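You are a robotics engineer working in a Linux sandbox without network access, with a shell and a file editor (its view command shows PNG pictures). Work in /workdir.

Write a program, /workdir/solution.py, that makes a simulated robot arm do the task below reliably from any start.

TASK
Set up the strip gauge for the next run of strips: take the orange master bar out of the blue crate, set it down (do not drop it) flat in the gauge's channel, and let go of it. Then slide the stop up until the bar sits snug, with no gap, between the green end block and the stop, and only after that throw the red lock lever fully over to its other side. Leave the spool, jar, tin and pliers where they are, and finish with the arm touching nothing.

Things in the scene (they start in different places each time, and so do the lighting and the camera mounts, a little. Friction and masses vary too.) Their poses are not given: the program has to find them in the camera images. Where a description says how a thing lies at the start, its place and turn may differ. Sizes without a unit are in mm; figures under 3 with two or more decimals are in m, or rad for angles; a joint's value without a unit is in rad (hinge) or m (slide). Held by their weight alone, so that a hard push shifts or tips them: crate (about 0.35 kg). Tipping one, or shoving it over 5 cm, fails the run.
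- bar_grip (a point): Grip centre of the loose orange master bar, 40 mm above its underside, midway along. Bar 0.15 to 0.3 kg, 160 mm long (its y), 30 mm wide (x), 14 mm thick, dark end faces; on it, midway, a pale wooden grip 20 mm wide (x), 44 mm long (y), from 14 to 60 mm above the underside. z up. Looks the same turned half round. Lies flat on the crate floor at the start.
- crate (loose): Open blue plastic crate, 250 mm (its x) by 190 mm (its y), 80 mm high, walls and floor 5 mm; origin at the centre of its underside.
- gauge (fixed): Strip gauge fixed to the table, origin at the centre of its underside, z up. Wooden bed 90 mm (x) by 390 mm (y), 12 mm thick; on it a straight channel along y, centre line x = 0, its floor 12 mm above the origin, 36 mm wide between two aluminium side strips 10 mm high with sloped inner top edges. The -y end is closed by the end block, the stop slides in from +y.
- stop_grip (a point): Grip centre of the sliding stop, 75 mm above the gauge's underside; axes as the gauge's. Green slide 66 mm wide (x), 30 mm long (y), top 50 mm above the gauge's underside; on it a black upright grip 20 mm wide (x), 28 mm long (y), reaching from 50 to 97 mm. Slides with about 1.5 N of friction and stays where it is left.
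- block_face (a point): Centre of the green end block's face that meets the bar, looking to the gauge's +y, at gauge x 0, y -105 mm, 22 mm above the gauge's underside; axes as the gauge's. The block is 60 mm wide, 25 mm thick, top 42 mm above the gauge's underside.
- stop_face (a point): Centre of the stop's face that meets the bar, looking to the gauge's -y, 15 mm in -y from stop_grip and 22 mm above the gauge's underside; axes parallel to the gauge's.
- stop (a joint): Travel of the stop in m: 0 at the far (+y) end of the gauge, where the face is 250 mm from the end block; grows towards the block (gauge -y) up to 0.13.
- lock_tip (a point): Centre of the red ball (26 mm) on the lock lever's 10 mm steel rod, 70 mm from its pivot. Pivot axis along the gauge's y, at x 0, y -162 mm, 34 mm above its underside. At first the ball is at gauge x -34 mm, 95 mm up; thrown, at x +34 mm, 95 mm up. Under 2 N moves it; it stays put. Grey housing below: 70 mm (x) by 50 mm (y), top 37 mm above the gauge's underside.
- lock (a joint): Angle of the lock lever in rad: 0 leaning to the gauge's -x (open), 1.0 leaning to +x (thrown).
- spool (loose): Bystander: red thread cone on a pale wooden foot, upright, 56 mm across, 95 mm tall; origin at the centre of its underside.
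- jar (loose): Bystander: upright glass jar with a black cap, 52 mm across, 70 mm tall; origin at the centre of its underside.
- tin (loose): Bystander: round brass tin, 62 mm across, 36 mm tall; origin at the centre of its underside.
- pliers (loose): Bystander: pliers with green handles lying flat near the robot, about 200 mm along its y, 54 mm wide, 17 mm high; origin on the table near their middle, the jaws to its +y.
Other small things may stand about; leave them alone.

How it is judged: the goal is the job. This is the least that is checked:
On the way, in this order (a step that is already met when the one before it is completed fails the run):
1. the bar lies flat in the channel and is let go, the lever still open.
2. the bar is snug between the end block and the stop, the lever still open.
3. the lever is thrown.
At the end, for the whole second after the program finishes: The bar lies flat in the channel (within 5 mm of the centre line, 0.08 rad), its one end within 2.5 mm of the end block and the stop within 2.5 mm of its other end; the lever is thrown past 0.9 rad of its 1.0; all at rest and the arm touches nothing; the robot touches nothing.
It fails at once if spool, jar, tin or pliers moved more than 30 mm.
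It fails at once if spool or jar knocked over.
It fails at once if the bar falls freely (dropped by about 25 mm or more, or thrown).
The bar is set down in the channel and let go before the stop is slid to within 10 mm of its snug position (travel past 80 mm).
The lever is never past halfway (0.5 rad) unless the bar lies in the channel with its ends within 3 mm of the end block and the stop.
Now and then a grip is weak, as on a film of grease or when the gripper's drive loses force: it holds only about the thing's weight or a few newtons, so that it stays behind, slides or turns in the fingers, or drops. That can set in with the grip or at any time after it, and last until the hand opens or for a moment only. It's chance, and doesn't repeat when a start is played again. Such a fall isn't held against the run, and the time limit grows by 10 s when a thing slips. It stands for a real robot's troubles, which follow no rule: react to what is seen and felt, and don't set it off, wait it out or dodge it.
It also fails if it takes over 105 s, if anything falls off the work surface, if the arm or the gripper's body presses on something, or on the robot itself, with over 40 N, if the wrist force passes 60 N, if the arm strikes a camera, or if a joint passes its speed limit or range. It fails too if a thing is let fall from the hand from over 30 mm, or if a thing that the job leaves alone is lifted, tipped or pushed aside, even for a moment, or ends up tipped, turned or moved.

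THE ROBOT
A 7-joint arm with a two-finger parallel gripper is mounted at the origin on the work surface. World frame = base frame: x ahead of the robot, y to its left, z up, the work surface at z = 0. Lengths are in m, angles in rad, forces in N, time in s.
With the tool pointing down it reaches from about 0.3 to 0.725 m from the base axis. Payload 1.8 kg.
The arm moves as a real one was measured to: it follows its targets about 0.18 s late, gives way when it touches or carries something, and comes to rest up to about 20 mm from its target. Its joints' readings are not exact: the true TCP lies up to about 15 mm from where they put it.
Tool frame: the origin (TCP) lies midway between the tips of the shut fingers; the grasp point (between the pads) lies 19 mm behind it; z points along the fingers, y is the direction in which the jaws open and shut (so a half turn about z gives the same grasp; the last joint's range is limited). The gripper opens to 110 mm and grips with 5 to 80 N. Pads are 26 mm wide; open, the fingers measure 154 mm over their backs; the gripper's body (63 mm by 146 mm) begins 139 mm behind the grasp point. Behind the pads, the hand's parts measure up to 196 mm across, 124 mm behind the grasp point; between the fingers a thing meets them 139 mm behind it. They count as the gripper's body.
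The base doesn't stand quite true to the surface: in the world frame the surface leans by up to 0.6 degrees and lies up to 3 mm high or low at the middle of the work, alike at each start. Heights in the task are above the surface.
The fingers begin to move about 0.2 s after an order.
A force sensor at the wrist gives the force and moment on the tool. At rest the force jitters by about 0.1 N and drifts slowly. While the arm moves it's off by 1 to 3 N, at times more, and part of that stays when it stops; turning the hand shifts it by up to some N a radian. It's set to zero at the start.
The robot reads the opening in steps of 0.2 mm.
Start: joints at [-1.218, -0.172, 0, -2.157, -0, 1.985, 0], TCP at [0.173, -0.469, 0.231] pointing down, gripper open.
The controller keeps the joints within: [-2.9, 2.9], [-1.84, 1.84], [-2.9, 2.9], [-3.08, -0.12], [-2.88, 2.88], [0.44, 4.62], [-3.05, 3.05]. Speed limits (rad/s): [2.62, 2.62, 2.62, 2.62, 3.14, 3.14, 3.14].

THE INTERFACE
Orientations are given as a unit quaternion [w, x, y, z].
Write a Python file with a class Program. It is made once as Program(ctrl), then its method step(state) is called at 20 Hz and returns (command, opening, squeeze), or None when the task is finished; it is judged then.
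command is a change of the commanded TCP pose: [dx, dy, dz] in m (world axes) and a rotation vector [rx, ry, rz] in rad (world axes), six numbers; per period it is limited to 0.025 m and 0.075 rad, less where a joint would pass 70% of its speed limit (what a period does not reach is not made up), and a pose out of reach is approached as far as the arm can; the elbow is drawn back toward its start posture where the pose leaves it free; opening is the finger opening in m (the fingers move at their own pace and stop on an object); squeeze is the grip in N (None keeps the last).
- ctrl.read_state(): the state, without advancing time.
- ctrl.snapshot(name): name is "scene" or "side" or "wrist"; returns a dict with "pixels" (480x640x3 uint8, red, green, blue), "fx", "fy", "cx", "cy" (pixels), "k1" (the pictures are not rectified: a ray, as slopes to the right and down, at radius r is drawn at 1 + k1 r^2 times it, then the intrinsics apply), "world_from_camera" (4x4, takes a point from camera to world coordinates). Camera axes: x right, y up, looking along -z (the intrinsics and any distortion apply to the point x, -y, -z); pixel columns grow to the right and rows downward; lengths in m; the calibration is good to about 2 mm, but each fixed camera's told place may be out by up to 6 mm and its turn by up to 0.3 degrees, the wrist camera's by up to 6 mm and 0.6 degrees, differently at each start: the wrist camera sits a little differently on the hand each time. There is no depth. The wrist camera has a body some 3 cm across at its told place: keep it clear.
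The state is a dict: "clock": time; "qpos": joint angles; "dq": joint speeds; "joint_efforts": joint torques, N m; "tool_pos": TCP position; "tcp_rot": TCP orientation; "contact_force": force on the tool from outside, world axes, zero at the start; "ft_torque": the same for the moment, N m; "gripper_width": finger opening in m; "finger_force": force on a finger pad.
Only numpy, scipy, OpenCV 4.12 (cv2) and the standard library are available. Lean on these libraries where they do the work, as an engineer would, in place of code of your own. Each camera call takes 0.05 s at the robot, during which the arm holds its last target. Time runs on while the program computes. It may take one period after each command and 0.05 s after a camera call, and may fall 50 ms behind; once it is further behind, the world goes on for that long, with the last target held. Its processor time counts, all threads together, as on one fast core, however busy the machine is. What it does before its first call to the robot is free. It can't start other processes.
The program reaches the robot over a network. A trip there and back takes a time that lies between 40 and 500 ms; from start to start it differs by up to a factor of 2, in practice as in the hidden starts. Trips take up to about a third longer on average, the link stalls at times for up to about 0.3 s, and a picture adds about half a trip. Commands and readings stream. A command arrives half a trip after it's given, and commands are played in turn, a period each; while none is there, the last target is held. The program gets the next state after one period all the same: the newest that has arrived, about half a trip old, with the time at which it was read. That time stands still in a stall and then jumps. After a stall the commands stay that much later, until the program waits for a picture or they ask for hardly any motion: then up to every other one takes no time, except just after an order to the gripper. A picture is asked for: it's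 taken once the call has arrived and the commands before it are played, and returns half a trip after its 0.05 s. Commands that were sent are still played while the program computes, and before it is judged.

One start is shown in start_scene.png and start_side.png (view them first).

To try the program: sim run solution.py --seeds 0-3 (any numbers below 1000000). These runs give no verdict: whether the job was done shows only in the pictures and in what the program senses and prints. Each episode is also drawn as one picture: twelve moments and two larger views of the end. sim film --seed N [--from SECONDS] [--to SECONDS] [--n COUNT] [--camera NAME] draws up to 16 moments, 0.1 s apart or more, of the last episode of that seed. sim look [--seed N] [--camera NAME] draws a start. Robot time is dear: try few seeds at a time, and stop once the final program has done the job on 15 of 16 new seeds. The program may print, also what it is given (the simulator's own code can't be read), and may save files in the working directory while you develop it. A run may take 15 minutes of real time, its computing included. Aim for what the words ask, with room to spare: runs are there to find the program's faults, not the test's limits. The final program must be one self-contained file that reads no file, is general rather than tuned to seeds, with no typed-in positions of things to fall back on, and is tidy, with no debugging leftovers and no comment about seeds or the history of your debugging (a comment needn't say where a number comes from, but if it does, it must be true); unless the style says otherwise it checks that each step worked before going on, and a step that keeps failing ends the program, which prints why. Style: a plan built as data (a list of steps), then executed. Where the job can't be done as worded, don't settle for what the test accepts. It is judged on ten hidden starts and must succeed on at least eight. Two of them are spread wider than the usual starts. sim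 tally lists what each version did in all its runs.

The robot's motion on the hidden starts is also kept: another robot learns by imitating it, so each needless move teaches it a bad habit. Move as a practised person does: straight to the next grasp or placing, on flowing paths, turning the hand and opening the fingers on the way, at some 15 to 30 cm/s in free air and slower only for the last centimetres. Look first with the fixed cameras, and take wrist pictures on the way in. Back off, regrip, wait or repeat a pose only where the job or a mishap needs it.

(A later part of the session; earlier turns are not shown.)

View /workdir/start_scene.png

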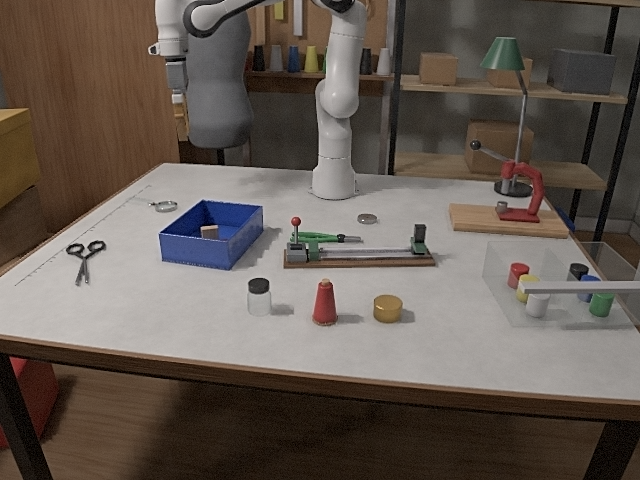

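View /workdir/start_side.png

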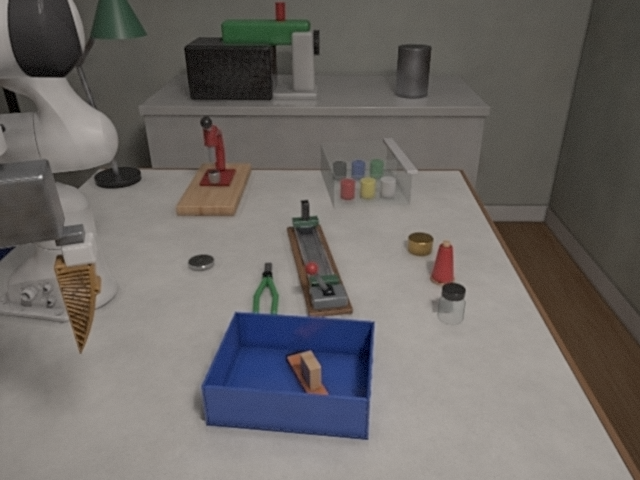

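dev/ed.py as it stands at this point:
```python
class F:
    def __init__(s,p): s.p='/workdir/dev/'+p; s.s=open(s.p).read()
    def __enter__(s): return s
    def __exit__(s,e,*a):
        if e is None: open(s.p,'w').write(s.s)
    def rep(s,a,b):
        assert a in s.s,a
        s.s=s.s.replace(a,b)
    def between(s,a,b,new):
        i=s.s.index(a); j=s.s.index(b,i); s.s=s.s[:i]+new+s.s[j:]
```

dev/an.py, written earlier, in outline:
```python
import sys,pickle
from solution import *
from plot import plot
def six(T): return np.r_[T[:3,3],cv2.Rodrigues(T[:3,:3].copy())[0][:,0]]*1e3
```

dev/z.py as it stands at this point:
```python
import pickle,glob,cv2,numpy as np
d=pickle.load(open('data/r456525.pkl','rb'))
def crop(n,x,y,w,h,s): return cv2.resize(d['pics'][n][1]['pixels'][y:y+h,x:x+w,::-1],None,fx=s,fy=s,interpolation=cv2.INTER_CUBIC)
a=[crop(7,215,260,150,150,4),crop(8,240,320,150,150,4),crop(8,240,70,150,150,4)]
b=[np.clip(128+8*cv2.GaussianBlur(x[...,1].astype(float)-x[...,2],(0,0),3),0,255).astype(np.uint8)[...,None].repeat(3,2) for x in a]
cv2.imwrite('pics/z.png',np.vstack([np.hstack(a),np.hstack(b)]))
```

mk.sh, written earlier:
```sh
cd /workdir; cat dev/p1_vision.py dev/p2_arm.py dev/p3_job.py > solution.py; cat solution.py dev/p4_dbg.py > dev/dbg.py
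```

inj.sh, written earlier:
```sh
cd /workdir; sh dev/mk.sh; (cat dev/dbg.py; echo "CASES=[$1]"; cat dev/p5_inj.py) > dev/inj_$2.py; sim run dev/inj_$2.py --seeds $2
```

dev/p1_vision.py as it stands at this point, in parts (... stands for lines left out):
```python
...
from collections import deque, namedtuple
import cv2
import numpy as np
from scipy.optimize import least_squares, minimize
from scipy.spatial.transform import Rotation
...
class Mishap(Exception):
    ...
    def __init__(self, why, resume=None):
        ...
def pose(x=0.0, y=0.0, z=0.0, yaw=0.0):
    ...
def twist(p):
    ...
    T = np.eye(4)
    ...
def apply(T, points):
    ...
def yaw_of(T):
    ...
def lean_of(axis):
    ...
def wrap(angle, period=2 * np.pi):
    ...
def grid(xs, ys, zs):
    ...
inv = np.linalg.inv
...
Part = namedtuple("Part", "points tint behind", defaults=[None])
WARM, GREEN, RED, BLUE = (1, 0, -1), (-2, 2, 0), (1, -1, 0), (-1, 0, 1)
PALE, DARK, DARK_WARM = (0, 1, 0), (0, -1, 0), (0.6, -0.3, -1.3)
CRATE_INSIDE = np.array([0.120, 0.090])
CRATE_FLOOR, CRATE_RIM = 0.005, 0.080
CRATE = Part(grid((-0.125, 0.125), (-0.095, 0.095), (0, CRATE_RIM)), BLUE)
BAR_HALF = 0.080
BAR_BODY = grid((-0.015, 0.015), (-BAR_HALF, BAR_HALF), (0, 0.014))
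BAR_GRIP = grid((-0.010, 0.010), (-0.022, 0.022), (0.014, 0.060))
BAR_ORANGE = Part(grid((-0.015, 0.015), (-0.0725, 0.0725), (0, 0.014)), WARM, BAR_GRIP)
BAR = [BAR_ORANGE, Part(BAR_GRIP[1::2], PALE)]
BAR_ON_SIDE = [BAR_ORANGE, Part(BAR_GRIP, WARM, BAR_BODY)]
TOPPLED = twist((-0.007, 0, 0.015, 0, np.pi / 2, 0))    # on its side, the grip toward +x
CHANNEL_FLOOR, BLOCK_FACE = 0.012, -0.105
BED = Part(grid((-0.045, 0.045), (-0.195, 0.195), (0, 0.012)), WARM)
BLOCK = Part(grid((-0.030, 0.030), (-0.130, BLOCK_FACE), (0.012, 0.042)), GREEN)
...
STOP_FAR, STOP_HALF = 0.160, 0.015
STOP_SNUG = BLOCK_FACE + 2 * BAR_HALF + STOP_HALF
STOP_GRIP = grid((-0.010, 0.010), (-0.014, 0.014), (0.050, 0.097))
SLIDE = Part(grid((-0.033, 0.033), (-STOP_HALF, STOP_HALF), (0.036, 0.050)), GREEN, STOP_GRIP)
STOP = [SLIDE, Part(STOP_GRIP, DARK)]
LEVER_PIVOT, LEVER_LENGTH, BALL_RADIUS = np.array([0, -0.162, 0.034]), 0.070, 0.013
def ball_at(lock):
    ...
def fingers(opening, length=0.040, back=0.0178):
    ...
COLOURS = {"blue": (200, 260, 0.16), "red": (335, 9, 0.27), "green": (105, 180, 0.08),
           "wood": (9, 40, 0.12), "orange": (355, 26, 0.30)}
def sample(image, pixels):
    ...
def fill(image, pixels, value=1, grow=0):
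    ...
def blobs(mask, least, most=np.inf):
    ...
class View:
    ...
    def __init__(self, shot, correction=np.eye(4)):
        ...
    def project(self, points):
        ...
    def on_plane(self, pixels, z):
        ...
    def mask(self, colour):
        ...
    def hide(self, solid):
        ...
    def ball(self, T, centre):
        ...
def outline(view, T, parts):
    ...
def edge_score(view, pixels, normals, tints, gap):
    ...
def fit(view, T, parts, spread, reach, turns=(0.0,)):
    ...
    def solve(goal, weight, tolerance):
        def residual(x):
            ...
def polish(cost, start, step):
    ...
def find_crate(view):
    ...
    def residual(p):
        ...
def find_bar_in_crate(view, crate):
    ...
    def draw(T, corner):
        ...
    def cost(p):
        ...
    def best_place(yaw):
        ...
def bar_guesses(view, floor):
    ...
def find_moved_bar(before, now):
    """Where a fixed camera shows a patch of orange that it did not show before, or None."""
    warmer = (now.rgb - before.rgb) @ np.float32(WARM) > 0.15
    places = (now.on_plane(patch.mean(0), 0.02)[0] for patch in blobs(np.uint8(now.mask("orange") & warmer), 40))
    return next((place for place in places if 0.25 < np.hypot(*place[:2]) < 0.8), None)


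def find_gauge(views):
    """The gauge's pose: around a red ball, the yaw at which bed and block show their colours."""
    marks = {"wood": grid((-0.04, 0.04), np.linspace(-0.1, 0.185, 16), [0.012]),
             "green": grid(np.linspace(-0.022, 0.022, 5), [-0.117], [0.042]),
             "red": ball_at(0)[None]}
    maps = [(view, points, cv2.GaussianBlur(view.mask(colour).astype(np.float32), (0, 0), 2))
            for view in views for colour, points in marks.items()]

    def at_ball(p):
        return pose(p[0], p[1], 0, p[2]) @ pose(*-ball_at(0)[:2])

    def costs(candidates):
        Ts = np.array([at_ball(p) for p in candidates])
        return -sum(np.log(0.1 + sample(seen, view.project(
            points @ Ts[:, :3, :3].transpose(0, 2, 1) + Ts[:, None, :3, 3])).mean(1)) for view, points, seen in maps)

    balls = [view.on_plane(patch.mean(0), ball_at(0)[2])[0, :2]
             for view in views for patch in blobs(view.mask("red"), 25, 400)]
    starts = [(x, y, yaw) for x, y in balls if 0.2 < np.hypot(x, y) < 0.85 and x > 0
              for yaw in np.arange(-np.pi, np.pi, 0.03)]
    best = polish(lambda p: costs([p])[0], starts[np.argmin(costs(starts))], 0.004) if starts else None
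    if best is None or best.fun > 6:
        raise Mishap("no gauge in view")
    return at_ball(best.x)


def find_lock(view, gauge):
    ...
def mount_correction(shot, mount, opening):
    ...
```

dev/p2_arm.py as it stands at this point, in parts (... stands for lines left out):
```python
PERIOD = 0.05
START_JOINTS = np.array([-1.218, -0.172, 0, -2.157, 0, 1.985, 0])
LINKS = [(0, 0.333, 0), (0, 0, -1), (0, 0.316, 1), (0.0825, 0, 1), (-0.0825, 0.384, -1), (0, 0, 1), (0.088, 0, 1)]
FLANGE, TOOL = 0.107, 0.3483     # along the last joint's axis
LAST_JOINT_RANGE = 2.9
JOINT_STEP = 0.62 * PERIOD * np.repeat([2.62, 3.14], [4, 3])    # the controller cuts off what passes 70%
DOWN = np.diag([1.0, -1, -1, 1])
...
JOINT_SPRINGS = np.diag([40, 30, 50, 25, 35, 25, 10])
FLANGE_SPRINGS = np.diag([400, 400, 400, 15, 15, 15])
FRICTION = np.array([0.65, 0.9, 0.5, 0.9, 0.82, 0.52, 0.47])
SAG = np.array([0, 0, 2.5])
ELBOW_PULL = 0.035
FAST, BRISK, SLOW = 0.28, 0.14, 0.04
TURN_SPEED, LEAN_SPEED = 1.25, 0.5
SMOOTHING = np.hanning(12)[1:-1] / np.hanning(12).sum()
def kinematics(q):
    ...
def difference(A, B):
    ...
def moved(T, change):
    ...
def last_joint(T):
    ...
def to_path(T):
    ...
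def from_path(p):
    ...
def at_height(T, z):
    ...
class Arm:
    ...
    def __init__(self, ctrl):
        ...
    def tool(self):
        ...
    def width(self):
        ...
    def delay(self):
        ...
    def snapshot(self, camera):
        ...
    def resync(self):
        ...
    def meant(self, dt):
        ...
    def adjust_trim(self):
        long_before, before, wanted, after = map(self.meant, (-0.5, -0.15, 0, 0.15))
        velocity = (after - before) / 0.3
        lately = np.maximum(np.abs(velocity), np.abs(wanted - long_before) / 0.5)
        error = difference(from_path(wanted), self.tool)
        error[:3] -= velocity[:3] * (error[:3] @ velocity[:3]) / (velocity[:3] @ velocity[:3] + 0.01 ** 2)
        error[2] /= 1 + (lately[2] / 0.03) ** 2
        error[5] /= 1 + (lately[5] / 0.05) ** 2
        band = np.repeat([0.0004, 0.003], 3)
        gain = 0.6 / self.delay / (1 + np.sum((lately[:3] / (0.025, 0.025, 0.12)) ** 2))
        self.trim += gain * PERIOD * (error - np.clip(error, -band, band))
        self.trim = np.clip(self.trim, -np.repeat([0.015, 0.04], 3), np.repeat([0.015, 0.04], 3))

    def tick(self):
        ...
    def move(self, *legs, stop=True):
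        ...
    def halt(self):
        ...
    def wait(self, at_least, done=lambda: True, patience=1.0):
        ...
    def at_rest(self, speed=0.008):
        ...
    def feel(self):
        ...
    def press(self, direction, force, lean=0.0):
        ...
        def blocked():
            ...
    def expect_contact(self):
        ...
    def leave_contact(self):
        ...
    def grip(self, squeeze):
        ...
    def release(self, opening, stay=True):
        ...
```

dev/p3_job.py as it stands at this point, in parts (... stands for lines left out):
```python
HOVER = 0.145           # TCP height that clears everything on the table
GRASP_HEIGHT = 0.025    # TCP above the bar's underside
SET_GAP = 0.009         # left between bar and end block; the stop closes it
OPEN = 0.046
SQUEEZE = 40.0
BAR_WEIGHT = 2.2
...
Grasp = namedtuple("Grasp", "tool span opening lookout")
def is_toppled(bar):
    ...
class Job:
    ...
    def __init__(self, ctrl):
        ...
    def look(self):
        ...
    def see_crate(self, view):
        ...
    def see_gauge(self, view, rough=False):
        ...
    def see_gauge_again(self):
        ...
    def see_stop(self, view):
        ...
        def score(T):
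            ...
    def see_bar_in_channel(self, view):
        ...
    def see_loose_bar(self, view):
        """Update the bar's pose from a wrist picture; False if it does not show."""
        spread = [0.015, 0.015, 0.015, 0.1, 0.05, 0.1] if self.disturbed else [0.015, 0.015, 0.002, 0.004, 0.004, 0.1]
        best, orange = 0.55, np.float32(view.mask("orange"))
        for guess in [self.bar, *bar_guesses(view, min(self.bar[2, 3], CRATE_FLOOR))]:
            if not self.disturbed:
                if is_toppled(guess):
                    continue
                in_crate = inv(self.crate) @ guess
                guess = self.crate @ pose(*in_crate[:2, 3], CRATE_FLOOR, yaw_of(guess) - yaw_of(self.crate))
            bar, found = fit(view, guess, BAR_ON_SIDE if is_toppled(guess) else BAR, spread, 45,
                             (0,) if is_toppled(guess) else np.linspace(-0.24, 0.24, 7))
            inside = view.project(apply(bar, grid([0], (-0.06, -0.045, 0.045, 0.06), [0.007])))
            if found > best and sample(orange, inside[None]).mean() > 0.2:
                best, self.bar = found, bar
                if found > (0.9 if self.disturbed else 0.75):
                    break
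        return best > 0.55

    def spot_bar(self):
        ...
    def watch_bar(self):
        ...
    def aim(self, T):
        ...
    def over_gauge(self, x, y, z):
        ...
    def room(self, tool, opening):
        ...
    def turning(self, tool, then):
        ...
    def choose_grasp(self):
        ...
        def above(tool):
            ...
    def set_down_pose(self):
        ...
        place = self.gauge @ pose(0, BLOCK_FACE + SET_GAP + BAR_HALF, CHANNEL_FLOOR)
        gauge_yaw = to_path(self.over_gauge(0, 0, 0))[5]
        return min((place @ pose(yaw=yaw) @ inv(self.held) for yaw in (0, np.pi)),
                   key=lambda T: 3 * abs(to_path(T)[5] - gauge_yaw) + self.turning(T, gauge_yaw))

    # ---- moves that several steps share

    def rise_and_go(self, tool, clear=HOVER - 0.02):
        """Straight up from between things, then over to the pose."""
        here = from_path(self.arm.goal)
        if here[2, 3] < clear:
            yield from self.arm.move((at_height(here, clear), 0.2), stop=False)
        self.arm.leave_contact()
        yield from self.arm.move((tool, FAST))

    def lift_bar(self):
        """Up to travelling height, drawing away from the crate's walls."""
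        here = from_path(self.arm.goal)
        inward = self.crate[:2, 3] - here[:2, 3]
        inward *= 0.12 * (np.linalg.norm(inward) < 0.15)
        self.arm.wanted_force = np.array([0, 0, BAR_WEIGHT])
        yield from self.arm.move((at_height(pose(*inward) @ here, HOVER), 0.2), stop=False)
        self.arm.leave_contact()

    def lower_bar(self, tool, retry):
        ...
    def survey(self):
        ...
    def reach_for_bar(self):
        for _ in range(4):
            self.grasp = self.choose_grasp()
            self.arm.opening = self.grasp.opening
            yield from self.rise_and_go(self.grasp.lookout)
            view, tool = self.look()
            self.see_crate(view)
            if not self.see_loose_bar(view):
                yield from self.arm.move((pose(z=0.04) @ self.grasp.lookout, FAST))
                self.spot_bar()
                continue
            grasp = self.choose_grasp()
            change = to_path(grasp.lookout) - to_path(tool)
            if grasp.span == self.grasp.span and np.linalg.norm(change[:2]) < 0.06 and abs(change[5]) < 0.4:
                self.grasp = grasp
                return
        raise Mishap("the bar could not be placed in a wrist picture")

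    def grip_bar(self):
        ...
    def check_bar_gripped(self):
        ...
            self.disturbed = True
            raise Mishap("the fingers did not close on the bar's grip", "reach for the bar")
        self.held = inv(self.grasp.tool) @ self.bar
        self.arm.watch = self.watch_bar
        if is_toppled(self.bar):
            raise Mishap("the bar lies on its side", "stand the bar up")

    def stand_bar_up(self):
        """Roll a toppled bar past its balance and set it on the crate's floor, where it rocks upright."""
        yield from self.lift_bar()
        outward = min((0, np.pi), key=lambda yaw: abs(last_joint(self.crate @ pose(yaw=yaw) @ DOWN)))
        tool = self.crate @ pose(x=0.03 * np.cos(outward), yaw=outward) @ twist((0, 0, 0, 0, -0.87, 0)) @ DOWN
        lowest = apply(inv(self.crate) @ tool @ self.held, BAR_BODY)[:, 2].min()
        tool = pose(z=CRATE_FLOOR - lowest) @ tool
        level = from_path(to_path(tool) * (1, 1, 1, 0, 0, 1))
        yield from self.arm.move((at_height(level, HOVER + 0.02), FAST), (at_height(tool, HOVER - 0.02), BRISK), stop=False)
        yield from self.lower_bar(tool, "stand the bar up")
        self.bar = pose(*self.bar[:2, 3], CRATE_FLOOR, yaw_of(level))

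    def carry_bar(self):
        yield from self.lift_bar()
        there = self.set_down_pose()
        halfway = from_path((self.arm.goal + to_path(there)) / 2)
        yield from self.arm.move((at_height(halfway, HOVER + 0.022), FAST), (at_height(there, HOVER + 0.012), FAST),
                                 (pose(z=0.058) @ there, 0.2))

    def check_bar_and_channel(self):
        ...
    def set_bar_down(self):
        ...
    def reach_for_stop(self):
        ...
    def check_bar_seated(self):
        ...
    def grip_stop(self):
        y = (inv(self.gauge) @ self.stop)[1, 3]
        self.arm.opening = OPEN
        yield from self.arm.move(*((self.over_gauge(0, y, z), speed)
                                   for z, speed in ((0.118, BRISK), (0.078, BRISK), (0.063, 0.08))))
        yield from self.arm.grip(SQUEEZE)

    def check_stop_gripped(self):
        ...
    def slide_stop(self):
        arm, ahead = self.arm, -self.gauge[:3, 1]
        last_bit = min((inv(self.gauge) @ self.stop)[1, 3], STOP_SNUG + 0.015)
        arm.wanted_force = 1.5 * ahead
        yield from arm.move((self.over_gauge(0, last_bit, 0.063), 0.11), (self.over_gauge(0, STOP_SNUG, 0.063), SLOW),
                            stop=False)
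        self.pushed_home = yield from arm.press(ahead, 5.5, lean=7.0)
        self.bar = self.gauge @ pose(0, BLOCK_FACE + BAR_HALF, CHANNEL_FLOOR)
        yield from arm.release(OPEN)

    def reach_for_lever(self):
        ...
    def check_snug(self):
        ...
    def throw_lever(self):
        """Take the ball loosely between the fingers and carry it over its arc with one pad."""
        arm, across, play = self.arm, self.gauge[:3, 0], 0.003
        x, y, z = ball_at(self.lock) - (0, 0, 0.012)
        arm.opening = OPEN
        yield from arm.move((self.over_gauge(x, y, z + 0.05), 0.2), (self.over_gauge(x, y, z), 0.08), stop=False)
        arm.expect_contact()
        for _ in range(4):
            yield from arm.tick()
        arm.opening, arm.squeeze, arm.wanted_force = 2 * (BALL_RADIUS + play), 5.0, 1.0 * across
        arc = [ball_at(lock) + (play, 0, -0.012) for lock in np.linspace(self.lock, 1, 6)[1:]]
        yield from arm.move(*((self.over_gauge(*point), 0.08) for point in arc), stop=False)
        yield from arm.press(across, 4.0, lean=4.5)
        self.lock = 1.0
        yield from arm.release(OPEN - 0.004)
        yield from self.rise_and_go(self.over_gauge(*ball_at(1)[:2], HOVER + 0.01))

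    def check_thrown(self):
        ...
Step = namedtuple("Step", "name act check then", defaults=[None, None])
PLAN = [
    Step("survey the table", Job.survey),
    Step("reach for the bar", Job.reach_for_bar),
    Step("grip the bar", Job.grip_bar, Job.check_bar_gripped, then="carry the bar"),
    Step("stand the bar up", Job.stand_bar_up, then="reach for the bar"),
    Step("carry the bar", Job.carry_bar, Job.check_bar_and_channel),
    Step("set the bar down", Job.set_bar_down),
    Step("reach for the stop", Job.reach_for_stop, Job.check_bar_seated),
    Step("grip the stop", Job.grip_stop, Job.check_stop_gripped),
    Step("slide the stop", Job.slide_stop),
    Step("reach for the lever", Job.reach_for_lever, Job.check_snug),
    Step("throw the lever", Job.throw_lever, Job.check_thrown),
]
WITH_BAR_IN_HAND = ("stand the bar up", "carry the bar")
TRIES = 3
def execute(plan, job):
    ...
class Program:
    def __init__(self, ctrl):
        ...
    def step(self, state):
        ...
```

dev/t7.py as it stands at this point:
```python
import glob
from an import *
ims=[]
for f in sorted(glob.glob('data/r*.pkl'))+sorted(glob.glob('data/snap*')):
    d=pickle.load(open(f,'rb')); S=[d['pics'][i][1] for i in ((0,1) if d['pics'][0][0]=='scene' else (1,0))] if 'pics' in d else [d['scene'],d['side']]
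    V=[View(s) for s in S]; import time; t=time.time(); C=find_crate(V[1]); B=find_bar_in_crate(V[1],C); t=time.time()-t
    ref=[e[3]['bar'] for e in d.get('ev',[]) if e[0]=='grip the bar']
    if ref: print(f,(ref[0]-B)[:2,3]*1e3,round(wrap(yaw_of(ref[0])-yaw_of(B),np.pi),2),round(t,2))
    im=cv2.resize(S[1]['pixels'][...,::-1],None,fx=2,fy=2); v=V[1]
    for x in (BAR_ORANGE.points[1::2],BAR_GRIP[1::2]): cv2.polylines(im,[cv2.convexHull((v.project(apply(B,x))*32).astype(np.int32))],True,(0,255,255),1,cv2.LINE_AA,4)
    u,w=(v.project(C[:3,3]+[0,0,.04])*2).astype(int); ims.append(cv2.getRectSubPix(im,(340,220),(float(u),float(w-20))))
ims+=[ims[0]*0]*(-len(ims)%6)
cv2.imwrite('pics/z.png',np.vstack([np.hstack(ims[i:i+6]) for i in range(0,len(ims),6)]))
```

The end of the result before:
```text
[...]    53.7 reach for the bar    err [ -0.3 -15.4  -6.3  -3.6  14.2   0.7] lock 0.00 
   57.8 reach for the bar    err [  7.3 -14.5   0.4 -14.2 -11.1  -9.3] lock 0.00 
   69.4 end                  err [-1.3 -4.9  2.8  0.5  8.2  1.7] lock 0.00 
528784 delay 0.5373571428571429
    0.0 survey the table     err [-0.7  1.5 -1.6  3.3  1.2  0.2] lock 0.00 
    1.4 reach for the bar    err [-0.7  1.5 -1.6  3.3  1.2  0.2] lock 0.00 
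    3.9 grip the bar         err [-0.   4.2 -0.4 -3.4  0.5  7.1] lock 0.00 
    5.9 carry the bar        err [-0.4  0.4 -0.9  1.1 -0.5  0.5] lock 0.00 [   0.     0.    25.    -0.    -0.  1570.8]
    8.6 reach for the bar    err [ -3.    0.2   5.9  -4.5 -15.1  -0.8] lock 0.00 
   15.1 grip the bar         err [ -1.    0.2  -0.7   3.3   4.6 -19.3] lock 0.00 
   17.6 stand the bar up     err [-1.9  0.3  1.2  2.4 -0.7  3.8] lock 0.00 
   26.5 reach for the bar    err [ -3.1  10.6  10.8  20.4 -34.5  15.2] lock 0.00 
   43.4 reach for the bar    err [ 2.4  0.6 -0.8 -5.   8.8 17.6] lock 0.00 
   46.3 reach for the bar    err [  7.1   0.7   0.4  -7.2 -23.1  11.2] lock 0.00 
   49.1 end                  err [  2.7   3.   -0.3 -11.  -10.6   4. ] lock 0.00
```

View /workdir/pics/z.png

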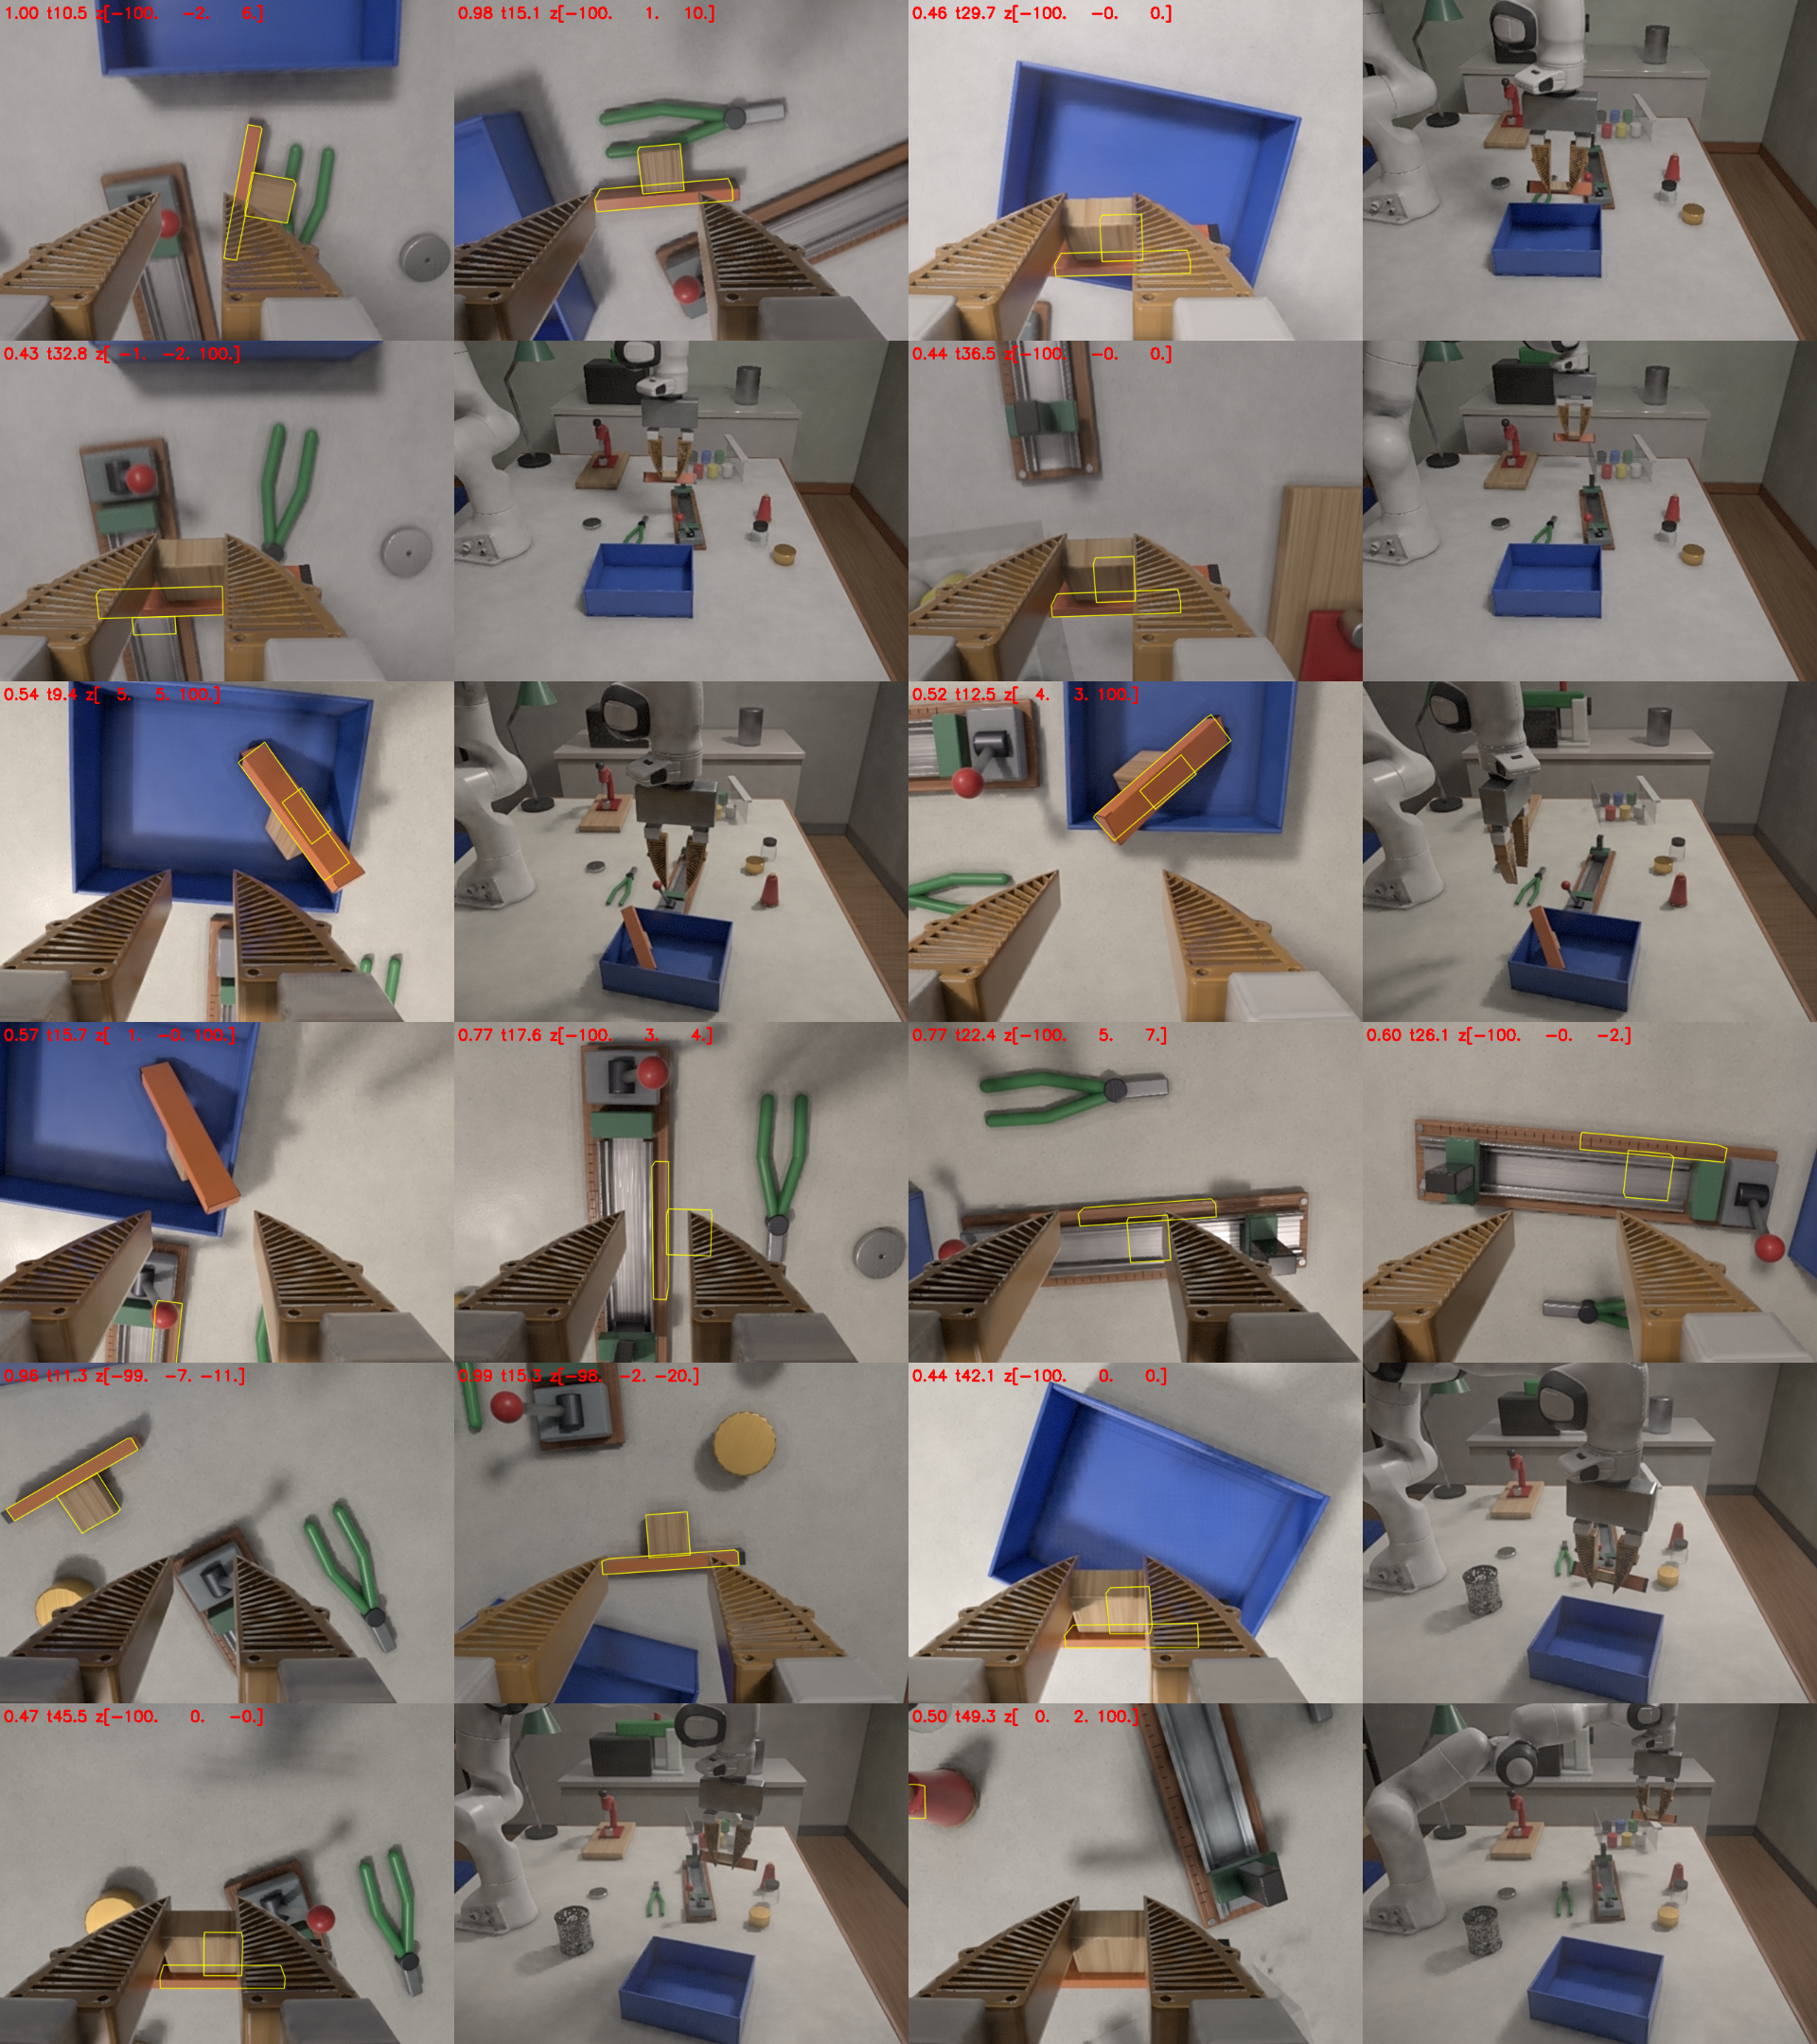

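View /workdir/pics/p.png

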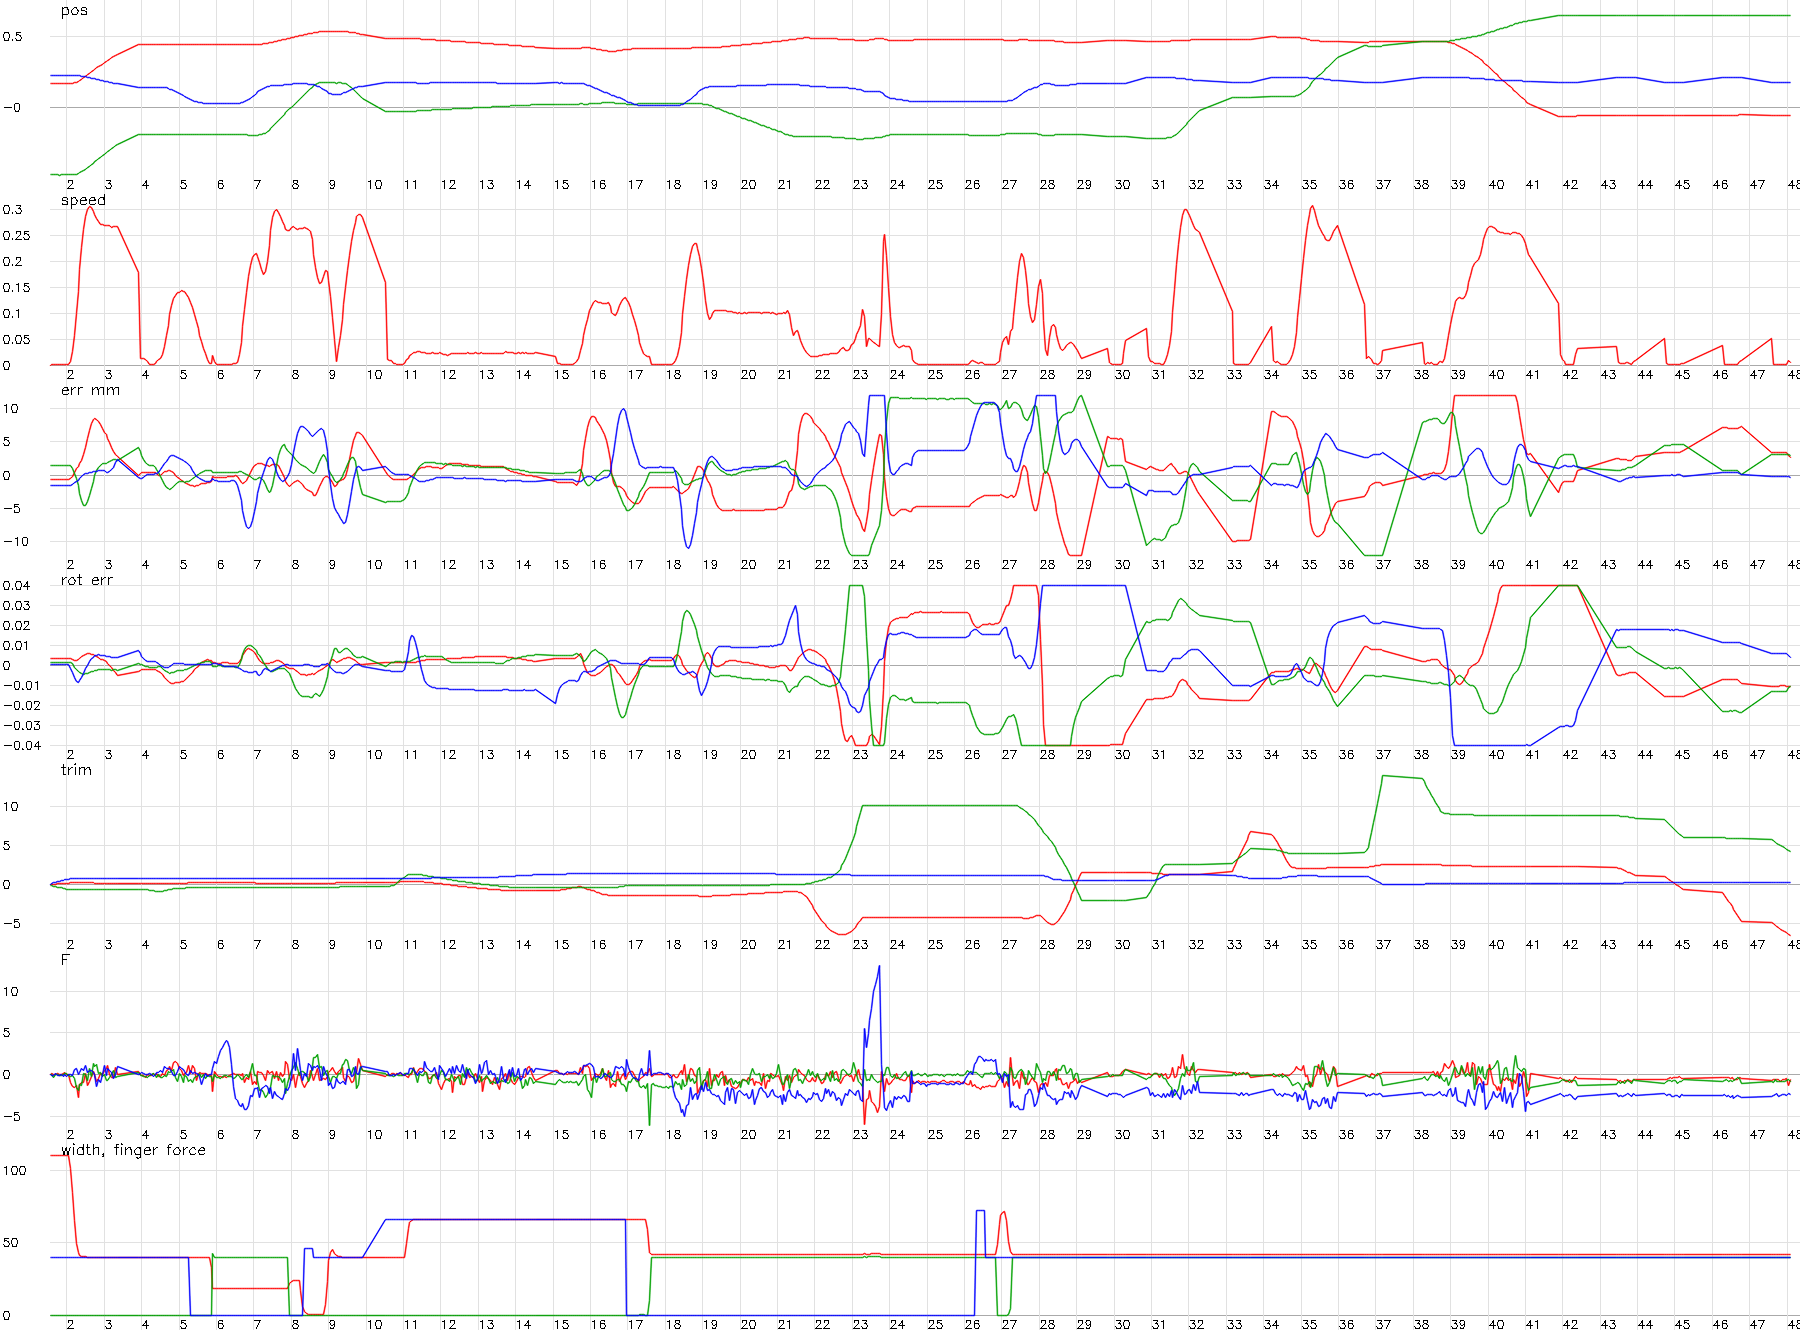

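```bash
cd /workdir/dev; python3 - <<'E'
from ed import F
with F('p1_vision.py') as f:
    f.rep("def find_gauge(",'''def bare_table(view):
    """A test of whether points of the table show as plain and grey, so that nothing stands there."""
    brightness = view.rgb.mean(2)
    contrast = cv2.morphologyEx(brightness, cv2.MORPH_GRADIENT, np.ones((7, 7))) / (brightness + 0.01)
    plain = np.float32((contrast < 0.22) & (np.ptp(view.rgb, axis=2) < 0.15 * brightness) & (brightness > 0.35))
    plain[[0, -1]] = plain[:, [0, -1]] = 0
    return lambda points: sample(plain, view.project(points)[None]).min() > 0.5


def find_gauge(''')
with F('p2_arm.py') as f:
    f.rep("np.sum((lately[:3] / (0.025, 0.025, 0.12)) ** 2))","np.sum((lately[:5] / (0.025, 0.025, 0.12, 0.08, 0.08)) ** 2))")
with F('p3_job.py') as f:
    f.between("    def stand_bar_up(","        level = from_path(",'''    def stand_bar_up(self):
        """Roll a toppled bar past its balance and set it on bare table, where it rocks upright."""
        is_bare = bare_table(self.first_views["side"])
        footprint = grid(np.linspace(-0.22, 0.07, 30), np.linspace(-0.11, 0.11, 23), [0])
        spots = [pose(yaw=bearing) @ pose(x=reach, yaw=side * np.pi / 2)
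                 for bearing in np.arange(-1.2, 1.0, 0.1) for reach in (0.42, 0.47, 0.52, 0.57) for side in (-1, 1)]
        spots = [spot for spot in spots if is_bare(apply(spot, footprint))]
        if not spots:
            raise Mishap("no bare table to stand the bar up on")
        spot = min(spots, key=lambda T: np.abs(to_path(T @ DOWN) - self.arm.goal) @ (5, 5, 0, 0, 0, 1))
        tool = spot @ twist((0, 0, 0, 0, -0.87, 0)) @ DOWN
        tool = pose(z=self.crate[2, 3] - apply(tool @ self.held, BAR_BODY)[:, 2].min()) @ tool
        yield from self.lift_bar()
''')
    f.rep("self.bar = pose(*self.bar[:2, 3], CRATE_FLOOR, yaw_of(level))","self.bar = pose(*self.bar[:3, 3], yaw_of(level))")
    f.rep('''    def rise_and_go(self, tool, clear=HOVER - 0.02):
        """Straight up from between things, then over to the pose."""''','''    def rise_and_go(self, tool, opening=OPEN, clear=HOVER - 0.02):
        """Straight up from between things, then over to the pose, setting the fingers on the way."""''')
    f.rep("        self.arm.leave_contact()\n        yield from self.arm.move((tool, FAST))","        self.arm.leave_contact()\n        self.arm.opening = opening\n        yield from self.arm.move((tool, FAST))")
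    f.rep("            self.arm.opening = self.grasp.opening\n            yield from self.rise_and_go(self.grasp.lookout)","            yield from self.rise_and_go(self.grasp.lookout, self.grasp.opening)")
    f.rep("        self.arm.opening = OPEN\n        yield from self.arm.move(*(","        yield from self.arm.move(*(")
    f.rep("        arm.opening = OPEN\n        yield from arm.move((self.over","        yield from arm.move((self.over")
    f.rep("arm.release(OPEN - 0.004)","arm.release(OPEN)")
    f.between("        best, orange = 0.55","        for guess in","        best, orange, wood = 0.55, np.float32(view.mask(\"orange\")), np.float32(view.mask(\"wood\"))\n")
    f.between("            inside = view.project","                best, self.bar",'''            body, grip = (view.project(apply(bar, points))[None] for points in (
                grid([0], (-0.06, -0.045, 0.045, 0.06), [0.007]), grid([0], (-0.012, 0, 0.012), (0.045, 0.054))))
            if found > best and sample(orange, body).mean() > 0.2 and (
                    not self.disturbed or found > 0.7 and sample(wood, grip).mean() > 0.45):
''')
E
cd ..; sh dev/mk.sh; cat > dev/t10.py <<'E'
import glob
from an import *
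for f in sorted(glob.glob('data/r*.pkl')):
    d=pickle.load(open(f,'rb')); v=View([p[1] for p in d['pics'] if p[0]=='side'][0]); b=bare_table(v)
    fp=grid(np.linspace(-0.22, 0.07, 30), np.linspace(-0.11, 0.11, 23), [0])
    S=[(round(a,1),r,s) for a in np.arange(-1.2,1,.1) for r in (.42,.47,.52,.57) for s in(-1,1) if b(apply(pose(yaw=a)@pose(x=r,yaw=s*np.pi/2),fp))]
    print(len(S),[tuple(map(float,s)) for s in S[:3]],end=' | ')
E
python3 dev/t10.py
```

```text
0 [] | 0 [] | 0 [] | 0 [] | 0 [] | 0 [] | 0 [] | 0 [] | 0 [] | 0 [] | 0 [] | 0 [] | 0 [] | 0 [] | 0 [] | 0 [] | 0 [] | 0 [] | 0 [] | 0 [] | 0 [] | 0 [] | 0 [] | 0 [] | 0 [] | 0 [] |
```

```bash
cd /workdir; cat > dev/z.py <<'E'
from an import *
ims=[]
for n in ('528784','420261','506776'):
  d=pickle.load(open('data/r%s.pkl'%n,'rb'))
  for c in ('side','scene'):
    p=[p[1] for p in d['pics'] if p[0]==c][0]; v=View(p); b=bare_table(v); im=p['pixels'][...,::-1].copy()
    for P in grid(np.arange(0.1,.9,.025),np.arange(-.7,.7,.025),[0]):
        cv2.circle(im,tuple(np.clip(v.project(P),-99,999).astype(int)),1,(0,255,0) if b(P[None]) else (0,0,255),-1)
    ims.append(im)
cv2.imwrite('pics/z.png',np.vstack([np.hstack(ims[0::2]),np.hstack(ims[1::2])]))
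E
python3 dev/z.py
```

View /workdir/pics/z.png

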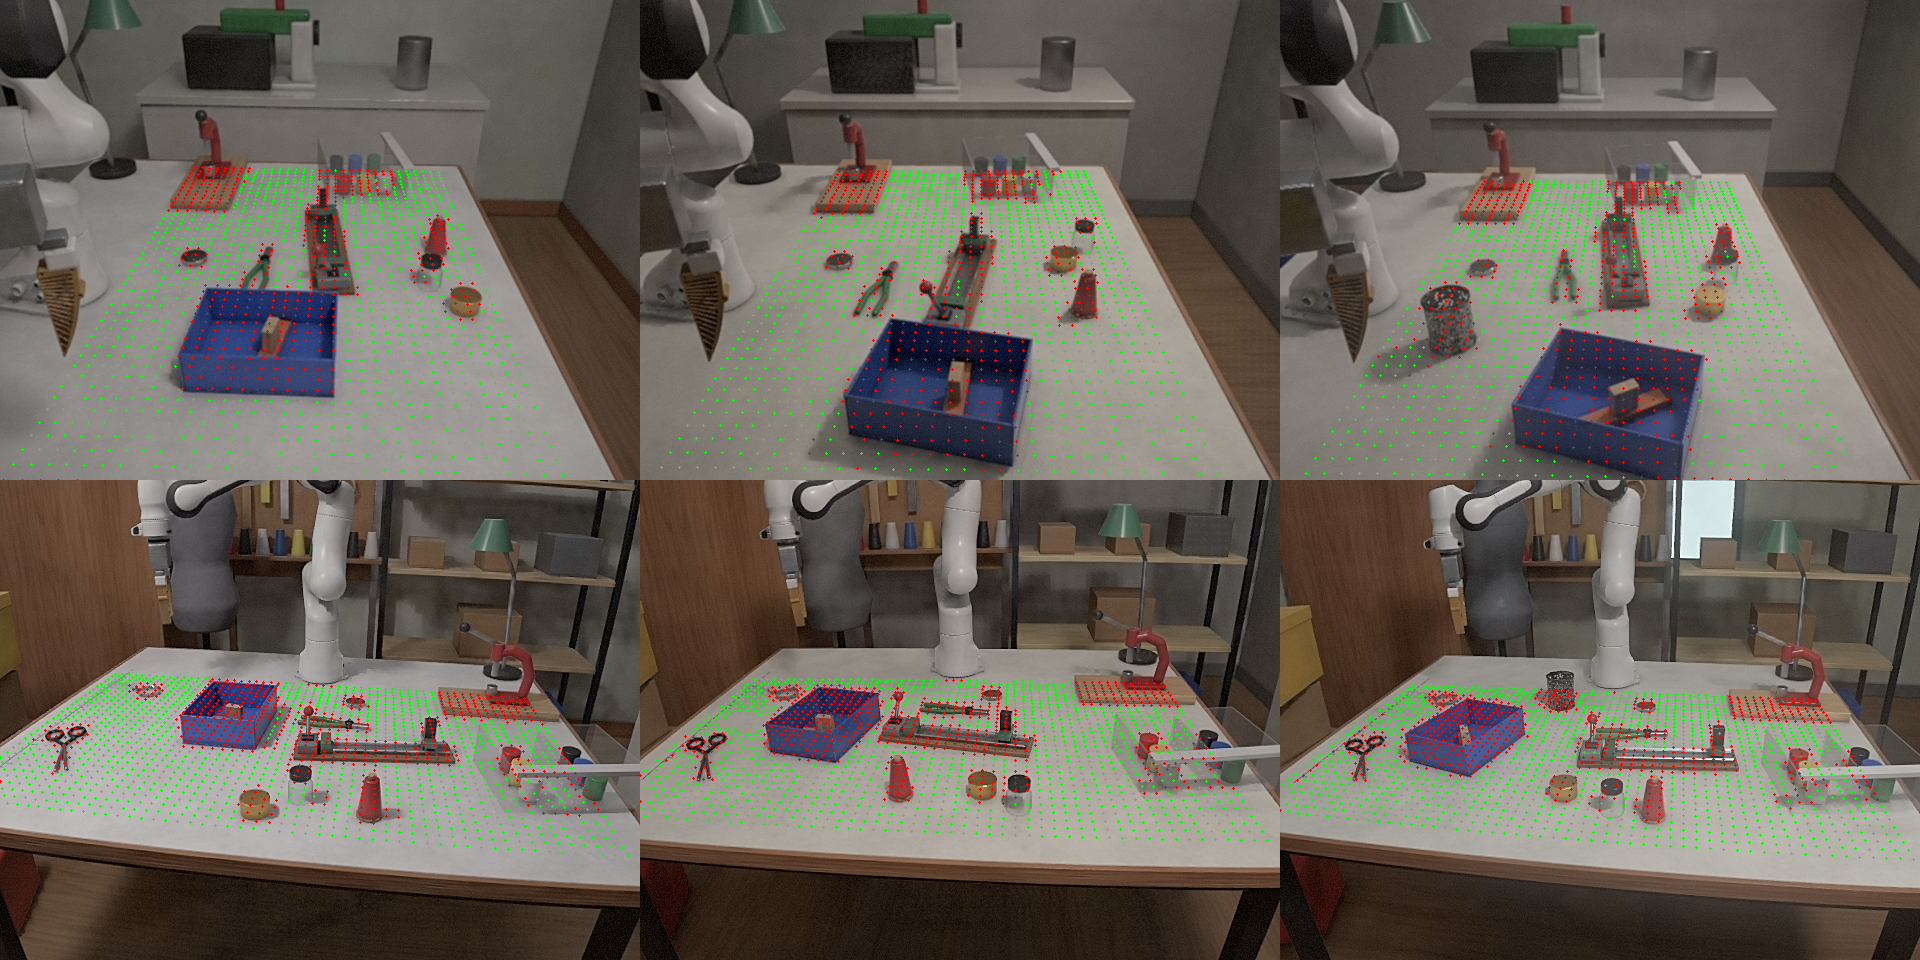

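```bash
cd /workdir/dev; python3 - <<'E'
from ed import F
with F('p1_vision.py') as f:
    f.between("def bare_table(","def find_gauge(",'''def shows_bare_table(view, points):
    """For each point of the table, whether the picture is plain and grey there."""
    brightness = view.rgb.mean(2)
    contrast = cv2.morphologyEx(brightness, cv2.MORPH_GRADIENT, np.ones((7, 7))) / (brightness + 0.01)
    plain = np.float32((contrast < 0.22) & (np.ptp(view.rgb, axis=2) < 0.15 * brightness) & (brightness > 0.35))
    plain[[0, -1]] = plain[:, [0, -1]] = 0
    return sample(plain, view.project(points)) > 0.5


def find_bare_spots(views):
    """Poses on the table with room for the bar along y and for a hand that leans toward -x."""
    footprint = np.r_[grid(np.linspace(-0.07, 0.05, 11), np.linspace(-0.1, 0.1, 17), [0]),
                      grid(np.linspace(-0.17, -0.08, 7), np.linspace(-0.075, 0.075, 11), [0])]
    spots = [pose(yaw=bearing) @ pose(x=reach, yaw=yaw) for bearing in np.arange(-1.2, 1.0, 0.08)
             for reach in np.arange(0.4, 0.62, 0.04) for yaw in (-1.9, -1.5, -1.1, 1.1, 1.5, 1.9)]
    points = np.array([apply(spot, footprint) for spot in spots])
    bare = np.any([shows_bare_table(view, points) for view in views], axis=0).all(1)
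    return [spot for spot, free in zip(spots, bare) if free]


''')
with F('p3_job.py') as f:
    f.between("        is_bare = bare_table","        if not spots:","        spots = find_bare_spots(self.first_views.values())\n")
E
cd ..; sh dev/mk.sh; cat > dev/t10.py <<'E'
import glob,time
from an import *
for f in sorted(glob.glob('data/r*.pkl')):
    d=pickle.load(open(f,'rb')); V=[View(p[1]) for p in d['pics'][:2]]; t=time.time(); S=find_bare_spots(V)
    print(len(S),np.mean([s[:2,3] for s in S],0)*100 if S else '',end=' | ')
print(time.time()-t)
E
python3 dev/t10.py; sh dev/inj.sh '("carry the bar",30,6)' 15 | grep -v drawn; sh dev/inj.sh '("carry the bar",37,6)' 22 | grep -v drawn
```

```text
2 [ 21.6 -33.6] | 71 [ 28.3 -21.9] | 23 [ 22.  -25.4] | 18 [ 48.5 -12.3] | 44 [ 25.4 -28.3] | 35 [ 26.6 -36.5] | 71 [ 28.3 -21.9] | 44 [ 26.7 -34.5] | 75 [ 35.1 -33.7] | 32 [38.1 32.8] | 23 [ 23.  -34.9] | 90 [ 30.9 -35.2] | 37 [ 24.4 -33.9] | 12 [34.5 17. ] | 1 [41.8 43. ] | 10 [ 24.9 -37.6] | 18 [ 48.5 -12.3] | 68 [33.3  5.3] | 31 [35.6 16.9] | 78 [ 28.3 -31.4] | 25 [ 23.4 -34.8] | 23 [ 22.  -25.4] | 10 [ 24.9 -37.6] | 20 [ 20.3 -35.2] | 10 [ 24.9 -37.6] | 12 [34.4 21.7] | 0.17987918853759766
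seed 15: ran (51.83 s, 0.67 s of it while the program computed)
  peaks (forces smoothed over 0.04 s; joint_speed as a share of its limit): {'wrist_N': 7.49, 'joint_speed': 0.49}
  printed:
    inject ('carry the bar', 30, 6)
    'carry the bar': the bar slipped from the fingers; next: 'reach for the bar'.
    'grip the bar': the bar lies on its side; next: 'stand the bar up'.
    Done: the bar lies snug in the channel and the lever is thrown.
    /workdir/data/r788708.pkl
1 run
seed 22: ran (61.45 s, 0.93 s of it while the program computed)
  peaks (forces smoothed over 0.04 s; joint_speed as a share of its limit): {'wrist_N': 8.02, 'joint_speed': 0.49}
  printed:
    inject ('carry the bar', 37, 6)
    'carry the bar': the bar slipped from the fingers; next: 'reach for the bar'.
    'grip the bar': the bar lies on its side; next: 'stand the bar up'.
    'stand the bar up': the bar slipped from the fingers; next: 'reach for the bar'.
    'grip the bar': the bar lies on its side; next: 'stand the bar up'.
    Done: the bar lies snug in the channel and the lever is thrown.
    /workdir/data/r605536.pkl
1 run
```

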